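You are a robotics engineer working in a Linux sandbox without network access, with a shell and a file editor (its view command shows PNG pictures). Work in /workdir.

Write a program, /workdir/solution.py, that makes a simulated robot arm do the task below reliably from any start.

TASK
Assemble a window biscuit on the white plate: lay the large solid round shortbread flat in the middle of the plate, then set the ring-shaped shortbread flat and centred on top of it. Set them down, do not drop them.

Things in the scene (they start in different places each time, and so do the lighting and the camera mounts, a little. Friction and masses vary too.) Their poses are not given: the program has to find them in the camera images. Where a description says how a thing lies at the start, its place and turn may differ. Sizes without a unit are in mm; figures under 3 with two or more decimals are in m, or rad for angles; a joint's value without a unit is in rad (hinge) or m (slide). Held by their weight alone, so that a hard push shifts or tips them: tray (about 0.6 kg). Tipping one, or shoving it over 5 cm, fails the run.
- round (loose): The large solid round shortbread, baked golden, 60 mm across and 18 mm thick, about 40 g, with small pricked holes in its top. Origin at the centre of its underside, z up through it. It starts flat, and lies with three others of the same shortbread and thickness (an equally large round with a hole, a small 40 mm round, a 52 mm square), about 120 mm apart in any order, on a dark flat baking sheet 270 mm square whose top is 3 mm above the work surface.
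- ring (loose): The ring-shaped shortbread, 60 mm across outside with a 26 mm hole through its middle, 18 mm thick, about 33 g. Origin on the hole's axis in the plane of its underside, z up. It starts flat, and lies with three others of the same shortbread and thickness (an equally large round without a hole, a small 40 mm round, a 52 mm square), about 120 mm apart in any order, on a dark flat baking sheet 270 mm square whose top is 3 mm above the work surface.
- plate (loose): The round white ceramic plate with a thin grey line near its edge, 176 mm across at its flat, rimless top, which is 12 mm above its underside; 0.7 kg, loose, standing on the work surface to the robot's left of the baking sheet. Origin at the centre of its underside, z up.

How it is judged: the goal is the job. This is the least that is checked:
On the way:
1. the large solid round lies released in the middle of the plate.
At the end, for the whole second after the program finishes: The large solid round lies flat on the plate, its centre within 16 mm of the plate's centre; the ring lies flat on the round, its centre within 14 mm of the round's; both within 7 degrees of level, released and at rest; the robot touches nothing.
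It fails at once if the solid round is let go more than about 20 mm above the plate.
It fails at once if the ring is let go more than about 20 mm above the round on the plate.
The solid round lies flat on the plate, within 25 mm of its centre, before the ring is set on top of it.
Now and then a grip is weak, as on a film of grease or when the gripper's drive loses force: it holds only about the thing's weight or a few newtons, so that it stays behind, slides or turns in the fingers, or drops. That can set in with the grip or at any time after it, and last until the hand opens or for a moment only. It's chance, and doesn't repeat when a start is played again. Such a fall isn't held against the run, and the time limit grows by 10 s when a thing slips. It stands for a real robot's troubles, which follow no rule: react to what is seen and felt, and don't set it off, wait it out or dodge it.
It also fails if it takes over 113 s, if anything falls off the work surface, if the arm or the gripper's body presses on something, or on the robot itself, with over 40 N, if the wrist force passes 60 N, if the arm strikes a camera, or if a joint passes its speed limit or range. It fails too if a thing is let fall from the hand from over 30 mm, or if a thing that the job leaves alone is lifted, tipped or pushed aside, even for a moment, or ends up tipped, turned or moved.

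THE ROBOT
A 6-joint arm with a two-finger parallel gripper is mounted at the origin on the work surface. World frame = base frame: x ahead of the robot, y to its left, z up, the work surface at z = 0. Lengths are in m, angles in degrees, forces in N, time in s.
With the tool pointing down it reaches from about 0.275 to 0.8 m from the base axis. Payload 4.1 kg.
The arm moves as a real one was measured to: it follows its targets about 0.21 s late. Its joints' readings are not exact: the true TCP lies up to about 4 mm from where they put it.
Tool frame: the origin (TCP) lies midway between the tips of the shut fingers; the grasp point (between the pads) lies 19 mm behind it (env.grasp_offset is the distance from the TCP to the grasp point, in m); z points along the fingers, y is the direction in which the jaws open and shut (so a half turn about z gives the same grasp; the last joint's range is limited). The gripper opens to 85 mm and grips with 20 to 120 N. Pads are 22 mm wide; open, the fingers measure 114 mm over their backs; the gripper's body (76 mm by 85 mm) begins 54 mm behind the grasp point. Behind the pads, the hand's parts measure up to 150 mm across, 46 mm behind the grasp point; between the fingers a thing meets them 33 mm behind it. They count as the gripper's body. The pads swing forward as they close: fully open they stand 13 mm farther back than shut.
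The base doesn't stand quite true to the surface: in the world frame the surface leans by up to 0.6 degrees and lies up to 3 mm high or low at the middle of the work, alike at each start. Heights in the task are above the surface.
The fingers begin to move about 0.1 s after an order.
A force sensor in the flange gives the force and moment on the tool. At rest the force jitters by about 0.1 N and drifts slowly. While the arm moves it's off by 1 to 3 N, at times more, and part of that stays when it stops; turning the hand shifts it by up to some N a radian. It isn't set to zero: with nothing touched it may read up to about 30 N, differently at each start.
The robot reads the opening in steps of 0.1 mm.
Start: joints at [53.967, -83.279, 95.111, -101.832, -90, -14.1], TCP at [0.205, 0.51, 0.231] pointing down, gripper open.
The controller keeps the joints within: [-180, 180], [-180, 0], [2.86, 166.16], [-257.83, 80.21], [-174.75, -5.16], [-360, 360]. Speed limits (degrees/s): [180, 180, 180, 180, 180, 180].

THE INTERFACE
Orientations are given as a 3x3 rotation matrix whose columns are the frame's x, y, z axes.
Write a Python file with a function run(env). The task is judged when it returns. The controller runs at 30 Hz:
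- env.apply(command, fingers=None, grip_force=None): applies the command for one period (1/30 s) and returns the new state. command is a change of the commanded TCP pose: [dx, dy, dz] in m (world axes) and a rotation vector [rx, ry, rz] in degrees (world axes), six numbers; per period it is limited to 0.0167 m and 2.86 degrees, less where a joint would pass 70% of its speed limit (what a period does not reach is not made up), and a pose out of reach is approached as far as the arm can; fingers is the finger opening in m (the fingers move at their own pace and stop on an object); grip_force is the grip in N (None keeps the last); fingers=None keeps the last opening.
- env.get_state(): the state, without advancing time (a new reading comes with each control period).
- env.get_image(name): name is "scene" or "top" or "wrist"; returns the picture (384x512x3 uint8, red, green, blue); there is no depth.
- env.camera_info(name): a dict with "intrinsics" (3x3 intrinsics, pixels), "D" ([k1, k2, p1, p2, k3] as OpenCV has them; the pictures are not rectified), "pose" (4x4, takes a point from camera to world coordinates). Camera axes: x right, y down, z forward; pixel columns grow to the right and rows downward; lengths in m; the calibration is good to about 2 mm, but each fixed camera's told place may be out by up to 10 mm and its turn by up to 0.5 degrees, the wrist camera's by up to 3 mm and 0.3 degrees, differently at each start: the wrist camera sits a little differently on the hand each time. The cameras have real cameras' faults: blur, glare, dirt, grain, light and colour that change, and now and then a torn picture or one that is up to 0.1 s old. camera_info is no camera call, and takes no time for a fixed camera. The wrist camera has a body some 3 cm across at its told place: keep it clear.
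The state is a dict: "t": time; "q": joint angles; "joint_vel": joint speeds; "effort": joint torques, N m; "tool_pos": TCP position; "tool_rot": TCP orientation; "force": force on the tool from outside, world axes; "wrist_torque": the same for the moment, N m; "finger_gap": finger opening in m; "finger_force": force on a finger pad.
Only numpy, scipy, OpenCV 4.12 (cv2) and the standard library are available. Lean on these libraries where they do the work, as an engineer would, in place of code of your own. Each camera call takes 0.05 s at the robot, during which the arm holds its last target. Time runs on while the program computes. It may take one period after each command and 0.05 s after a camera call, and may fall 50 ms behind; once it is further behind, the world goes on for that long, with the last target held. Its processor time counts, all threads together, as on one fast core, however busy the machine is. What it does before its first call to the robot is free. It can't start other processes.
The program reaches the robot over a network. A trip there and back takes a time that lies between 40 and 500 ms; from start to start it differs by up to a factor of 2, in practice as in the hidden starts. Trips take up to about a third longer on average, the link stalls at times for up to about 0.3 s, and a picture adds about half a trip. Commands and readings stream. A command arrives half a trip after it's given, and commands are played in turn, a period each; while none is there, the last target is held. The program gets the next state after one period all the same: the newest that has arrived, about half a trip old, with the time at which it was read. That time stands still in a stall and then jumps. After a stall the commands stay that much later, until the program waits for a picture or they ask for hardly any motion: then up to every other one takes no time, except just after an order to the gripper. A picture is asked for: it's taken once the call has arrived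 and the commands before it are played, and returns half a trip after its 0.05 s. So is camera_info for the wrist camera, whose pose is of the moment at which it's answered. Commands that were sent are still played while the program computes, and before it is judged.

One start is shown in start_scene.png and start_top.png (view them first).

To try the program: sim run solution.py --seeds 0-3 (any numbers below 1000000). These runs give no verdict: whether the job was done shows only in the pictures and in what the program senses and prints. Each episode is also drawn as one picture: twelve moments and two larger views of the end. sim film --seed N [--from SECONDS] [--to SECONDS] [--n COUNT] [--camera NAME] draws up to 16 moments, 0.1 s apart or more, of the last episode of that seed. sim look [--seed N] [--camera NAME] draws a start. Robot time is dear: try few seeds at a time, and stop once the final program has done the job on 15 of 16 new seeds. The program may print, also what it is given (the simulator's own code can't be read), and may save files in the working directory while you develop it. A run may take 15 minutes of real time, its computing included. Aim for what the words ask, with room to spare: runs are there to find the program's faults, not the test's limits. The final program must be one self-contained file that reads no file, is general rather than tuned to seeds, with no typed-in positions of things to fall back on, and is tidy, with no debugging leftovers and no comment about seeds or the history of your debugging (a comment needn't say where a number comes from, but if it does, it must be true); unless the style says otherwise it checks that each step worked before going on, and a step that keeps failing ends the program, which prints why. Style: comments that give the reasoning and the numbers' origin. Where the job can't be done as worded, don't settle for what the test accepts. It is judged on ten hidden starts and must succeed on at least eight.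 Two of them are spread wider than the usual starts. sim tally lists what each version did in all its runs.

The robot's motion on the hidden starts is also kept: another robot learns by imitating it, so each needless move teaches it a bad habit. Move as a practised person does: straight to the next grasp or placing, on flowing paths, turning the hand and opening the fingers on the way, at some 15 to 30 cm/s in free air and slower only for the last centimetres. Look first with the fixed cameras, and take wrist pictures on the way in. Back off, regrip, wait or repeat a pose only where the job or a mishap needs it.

View /workdir/start_scene.png

View /workdir/start_top.png

```bash
cd /workdir; ls -la; sim --help; sim run --help; sim look --help; sim film --help
```

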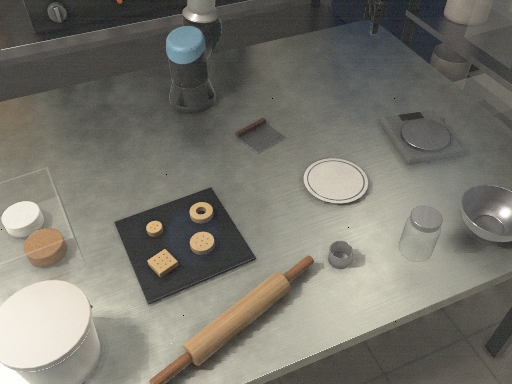

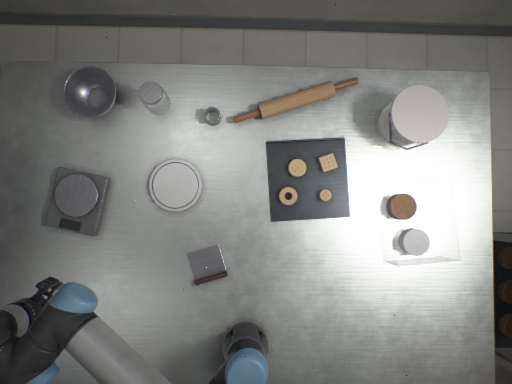

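```text
total 520
drwxr-xr-x  3 agent agent   4096 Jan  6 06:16 .
drwxr-xr-x 23 root  root    4096 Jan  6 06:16 ..
drwxr-xr-x  2 agent agent   4096 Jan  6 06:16 pics
-rw-r--r--  1 agent agent 307871 Jan  1  1970 start_scene.png
-rw-r--r--  1 agent agent 205346 Jan  1  1970 start_top.png
usage: sim [-h] {run,look,film,tally} ...

positional arguments:
  {run,look,film,tally}

options:
  -h, --help            show this help message and exit
usage: sim run [-h] [--seeds SEEDS] [--film] program

positional arguments:
  program

options:
  -h, --help     show this help message and exit
  --seeds SEEDS
  --film
usage: sim look [-h] [--seed SEED] [--camera CAMERA]

options:
  -h, --help       show this help message and exit
  --seed SEED
  --camera CAMERA
usage: sim film [-h] [--seed SEED] [--from START] [--to STOP] [--n N]
                [--camera CAMERA]

options:
  -h, --help       show this help message and exit
  --seed SEED
  --from START
  --to STOP
  --n N
  --camera CAMERA
```

```bash
cd /workdir; for s in 1 2 3; do sim look --seed $s; done; sim look --seed 1 --camera wrist; ls pics; python3 -c "import cv2,scipy;print(cv2.__version__,scipy.__version__)"; nproc
cat > probe.py <<'E'
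import numpy as np, cv2, pickle, time
np.set_printoptions(precision=4,suppress=True)
def run(env):
    s=env.get_state(); print(s, env.grasp_offset)
    d={}
    for n in ['top','scene','wrist']:
        im=env.get_image(n); ci=env.camera_info(n); print(n,ci,env.get_state()['t'])
        d[n]=(im,ci)
    d['s']=s
    pickle.dump(d,open('data/p_%d.pkl'%int(time.time()*1000),'wb'))
E
mkdir -p data; sim run probe.py --seeds 0-1; ls data
```

```text
picture: /workdir/pics/look_1.png
picture: /workdir/pics/look_2.png
picture: /workdir/pics/look_3.png
picture: /workdir/pics/look_4.png
look_1.png
look_2.png
look_3.png
look_4.png
4.12.0 1.16.1
4
seed 0: ran (3.94 s)
  peaks (forces smoothed over 0.04 s; joint_speed as a share of its limit): {'wrist_N': 0.02, 'joint_speed': 0.0}
  printed:
    {'t': 0.0, 'q': array([  53.9671,  -83.2794,   95.1115, -101.8316,  -90.0002,  -14.1009]), 'joint_vel': array([ 0.0193, -0.0219, -0.09  ,  0.0052, -0.0717, -0.0014]), 'effort': array([ -0.1399, -27.622 , -22.7394,  -2.5517,  -0.0059,   0.0074]), 'tool_pos': array([0.2054, 0.5102, 0.2313]), 'tool_rot': array([[ 0.3735,  0.9276, -0.    ],
           [ 0.9276, -0.3735, -0.    ],
           [-0.    ,  0.    , -1.    ]]), 'force': array([  7.9111,  15.0231, -25.1522]), 'wrist_torque': array([ 0.3636, -0.4613, -0.1601]), 'finger_force': 0.0, 'finger_gap': 0.08541} 0.0187
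    top {'intrinsics': array([[349.008,   0.   , 247.98 ],
           [  0.   , 348.104, 193.444],
           [  0.   ,   0.   ,   1.   ]]), 'D': array([-0.0514,  0.0538, -0.0002,  0.0007, -0.0175]), 'pose': array([[-0.0102, -0.9983,  0.057 ,  0.4538],
           [-0.9999,  0.0096, -0.0094,  0.011 ],
           [ 0.0089, -0.0571, -0.9983,  1.1766],
           [ 0.    ,  0.    ,  0.    ,  1.    ]])} 0.5417
    scene {'intrinsics': array([[493.3333,   0.    , 255.5   ],
           [  0.    , 493.3333, 191.5   ],
           [  0.    ,   0.    ,   1.    ]]), 'D': array([0., 0., 0., 0., 0.]), 'pose': array([[ 0.395 ,  0.6739, -0.6244,  1.3122],
           [ 0.9187, -0.292 ,  0.2661, -0.3282],
           [-0.003 , -0.6787, -0.7344,  0.99  ],
           [ 0.    ,  0.    ,  0.    ,  1.    ]])} 1.2667
    wrist {'intrinsics': array([[216.608,   0.   , 252.14 ],
           [  0.   , 231.52 , 189.1  ],
           [  0.   ,   0.   ,   1.   ]]), 'D': array([0., 0., 0., 0., 0.]), 'pose': array([[ 0.9273, -0.3552, -0.1182,  0.2567],
           [-0.3744, -0.88  , -0.2923,  0.5757],
           [-0.0002,  0.3153, -0.949 ,  0.3735],
           [ 0.    ,  0.    ,  0.    ,  1.    ]])} 2.4167
seed 1: ran (4.18 s)
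  peaks (forces smoothed over 0.04 s; joint_speed as a share of its limit): {'wrist_N': 0.02, 'joint_speed': 0.0}
  printed:
    {'t': 0.0, 'q': array([  53.9671,  -83.2794,   95.1108, -101.8316,  -90.0002,  -14.1003]), 'joint_vel': array([-0.0203,  0.0061, -0.0815,  0.0266,  0.0385,  0.0486]), 'effort': array([ -0.1358, -27.6467, -22.7301,  -2.549 ,   0.0149,   0.0174]), 'tool_pos': array([0.2054, 0.5102, 0.2313]), 'tool_rot': array([[ 0.3735,  0.9276,  0.    ],
           [ 0.9276, -0.3735,  0.    ],
           [ 0.    ,  0.    , -1.    ]]), 'force': array([  2.1869, -14.4517,  -6.4893]), 'wrist_torque': array([-0.1486,  0.0629, -0.1751]), 'finger_force': 0.0, 'finger_gap': 0.08541} 0.0187
    top {'intrinsics': array([[349.008,   0.   , 247.98 ],
           [  0.   , 348.104, 193.444],
           [  0.   ,   0.   ,   1.   ]]), 'D': array([-0.0514,  0.0538, -0.0002,  0.0007, -0.0175]), 'pose': array([[-0.02  , -0.9975,  0.0674,  0.4314],
           [-0.9998,  0.0198, -0.0036,  0.0232],
           [ 0.0022, -0.0674, -0.9977,  1.1945],
           [ 0.    ,  0.    ,  0.    ,  1.    ]])} 0.525
    scene {'intrinsics': array([[493.3333,   0.    , 255.5   ],
           [  0.    , 493.3333, 191.5   ],
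           [  0.    ,   0.    ,   1.    ]]), 'D': array([0., 0., 0., 0., 0.]), 'pose': array([[ 0.4176,  0.6543, -0.6306,  1.3165],
           [ 0.9086, -0.3001,  0.2903, -0.3487],
           [ 0.0007, -0.6942, -0.7198,  0.948 ],
           [ 0.    ,  0.    ,  0.    ,  1.    ]])} 1.3167
    wrist {'intrinsics': array([[216.608,   0.   , 252.14 ],
           [  0.   , 231.52 , 189.1  ],
           [  0.   ,   0.   ,   1.   ]]), 'D': array([0., 0., 0., 0., 0.]), 'pose': array([[ 0.9273, -0.3552, -0.1182,  0.2567],
           [-0.3744, -0.88  , -0.2923,  0.5757],
           [-0.0002,  0.3153, -0.949 ,  0.3735],
           [ 0.    ,  0.    ,  0.    ,  1.    ]])} 2.6333
2 run
p_1799216256052.pkl
p_1799216257448.pkl
```

View /workdir/pics/look_1.png

View /workdir/pics/look_2.png

View /workdir/pics/look_4.png

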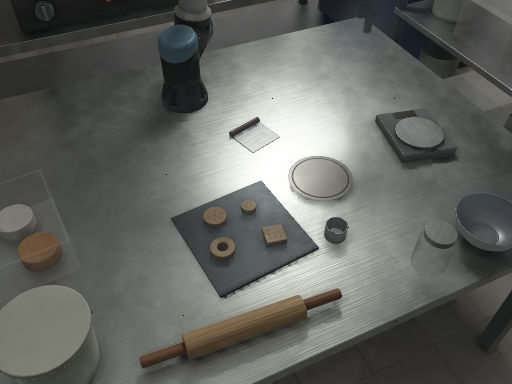

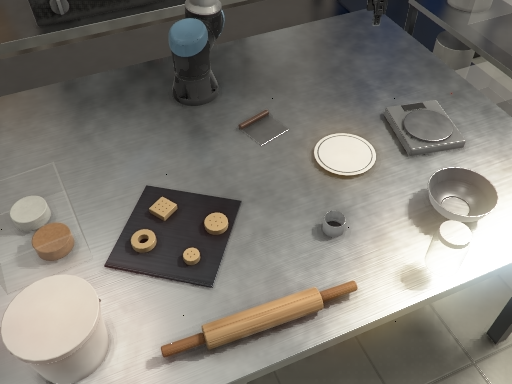

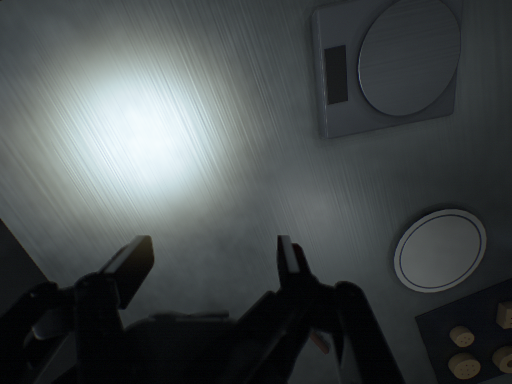

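```bash
cd /workdir; mkdir -p looks; for s in $(seq 0 29); do for c in top scene; do f=$(sim look --seed $s --camera $c | awk '{print $2}'); mv $f looks/${c}_$s.png; done; done
python3 -c "
import cv2,numpy as np
for k in range(2):
  ims=[cv2.imread(f'looks/top_{s}.png')[40:300,60:450] for s in range(15*k,15*k+15)]
  cv2.imwrite(f'm{k}.png',np.vstack([np.hstack(ims[i*3:i*3+3]) for i in range(5)]))
"
```

View /workdir/m0.png

View /workdir/m1.png

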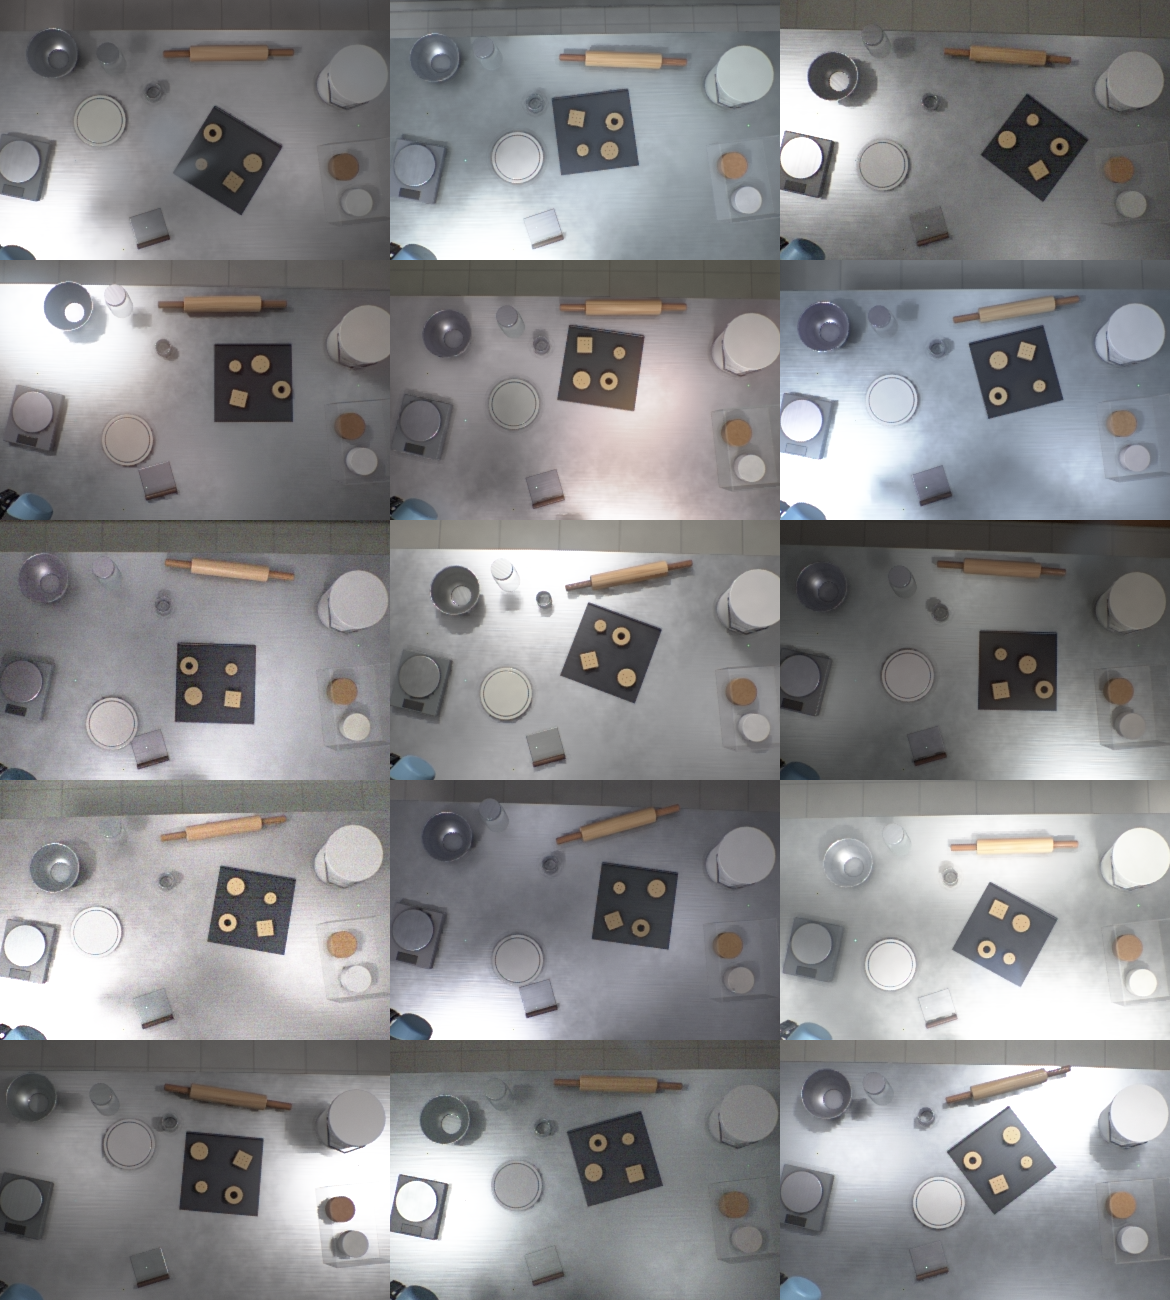

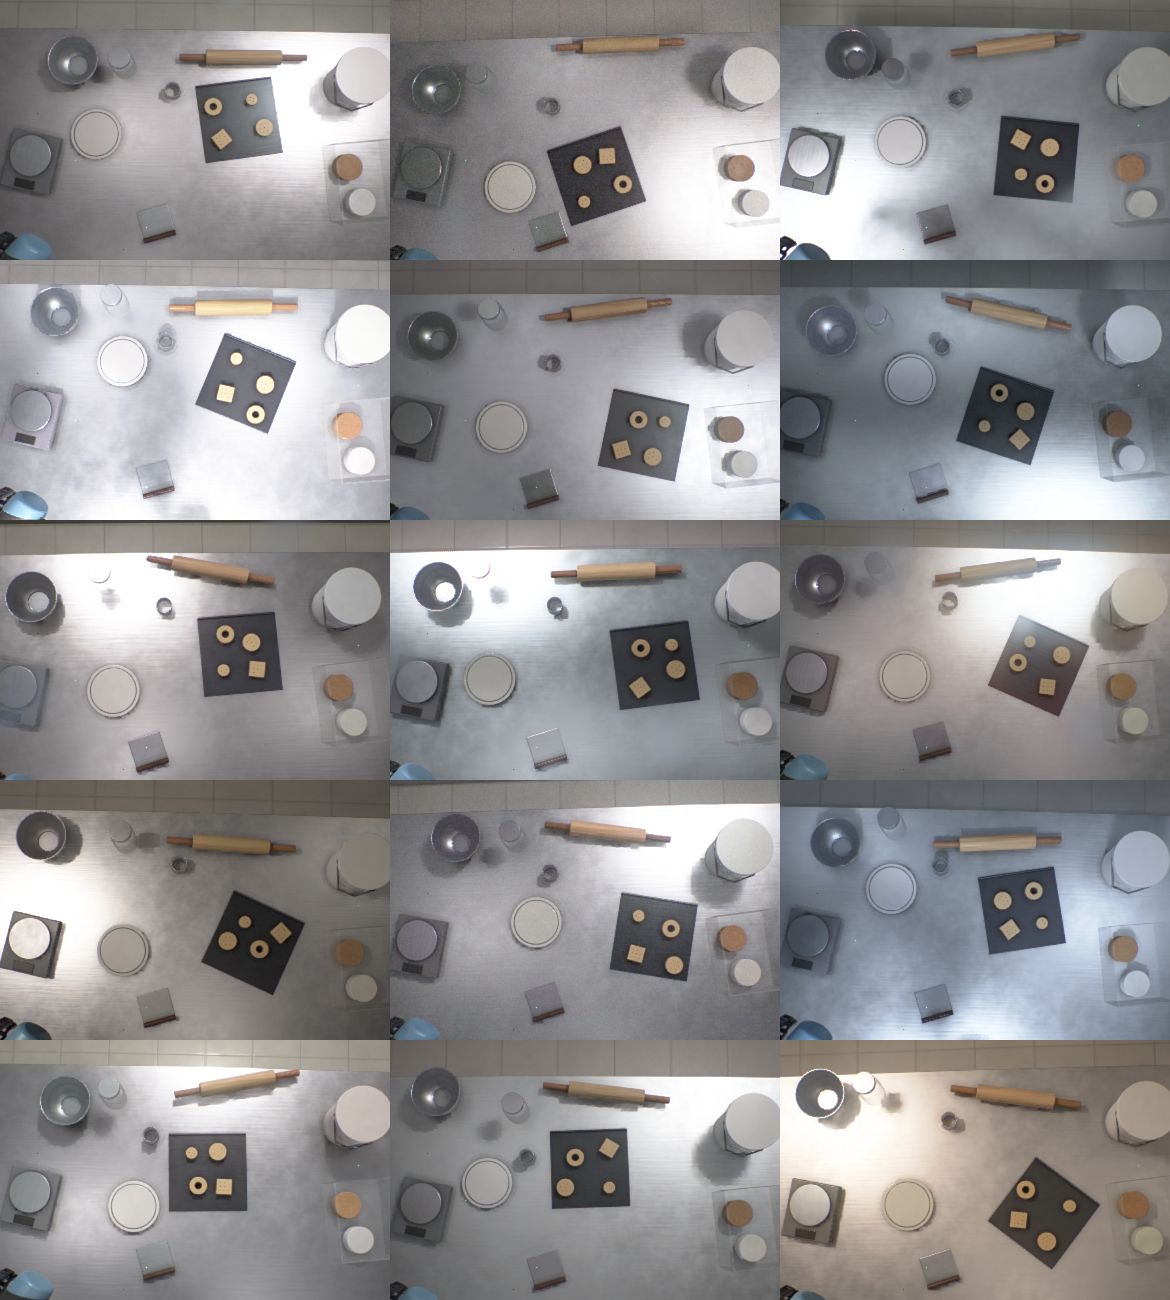

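```bash
cd /workdir; cat > v0.py <<'E'
import numpy as np, cv2
from scipy.optimize import least_squares
from scipy import ndimage
class View:
    def __init__(s,im,K,D,pose): s.im,s.K,s.D,s.pose=im,np.array(K),np.array(D),np.array(pose)
    def project(s,P):
        c=(P-s.pose[:3,3])@s.pose[:3,:3]
        z=np.maximum(c[...,2],1e-3); x,y=c[...,0]/z,c[...,1]/z
        k1,k2,p1,p2,k3=s.D; r2=x*x+y*y; f=1+r2*(k1+r2*(k2+r2*k3))
        u=x*f+2*p1*x*y+p2*(r2+2*x*x); v=y*f+p1*(r2+2*y*y)+2*p2*x*y
        return np.stack([u*s.K[0,0]+s.K[0,2],v*s.K[1,1]+s.K[1,2]],-1)
    def plan(s,lo,hi,z,res):
        X,Y=np.meshgrid(np.arange(lo[0],hi[0],res),np.arange(lo[1],hi[1],res))
        uv=s.project(np.stack([X,Y,np.full_like(X,z)],-1)).astype(np.float32)
        return cv2.remap(s.im,uv,None,cv2.INTER_CUBIC,borderMode=cv2.BORDER_REPLICATE)
def golden(im):
    f=im.astype(np.float32); ok=(f.max(2)<245)&(f.min(2)>40)
    g=f[ok]; w=np.median(g/g.mean(1,keepdims=True),0); f=f/w
    return (f[...,0]*.6+f[...,1]*.4-f[...,2])/(f.mean(2)+20)
E
cat > t0.py <<'E'
from v0 import *
import pickle,glob
d=pickle.load(open(sorted(glob.glob('data/p_*'))[0],'rb')); ci=d['top'][1]
print(np.abs(cv2.imread('looks/top_0.png')[...,::-1].astype(int)-d['top'][0]).mean())
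o=[]
for s in [0,4,6,8,9,11,18,23]:
    v=View(cv2.imread(f'looks/top_{s}.png')[...,::-1].copy(),ci['intrinsics'],ci['D'],ci['pose'])
    p=v.plan((.2,-.55),(.9,.5),.02,.0025)
    g=golden(p); G=cv2.GaussianBlur(np.log(p.mean(2).astype(np.float32)+10),(0,0),.7)
    bh=cv2.morphologyEx(G,cv2.MORPH_BLACKHAT,cv2.getStructuringElement(cv2.MORPH_ELLIPSE,(5,5)))
    o.append(np.hstack([np.clip(g*400+40,0,255),np.clip(bh*1500,0,255)]))
cv2.imwrite('m0.png',np.vstack([np.hstack(o[i*3:i*3+3]) for i in range(2)]+[np.hstack(o[5:8])]))
E
python3 t0.py
```

View /workdir/m0.png

```text
39.72940572102865
[ WARN:0@1.264] global loadsave.cpp:1063 imwrite_ Unsupported depth image for selected encoder is fallbacked to CV_8U.
```

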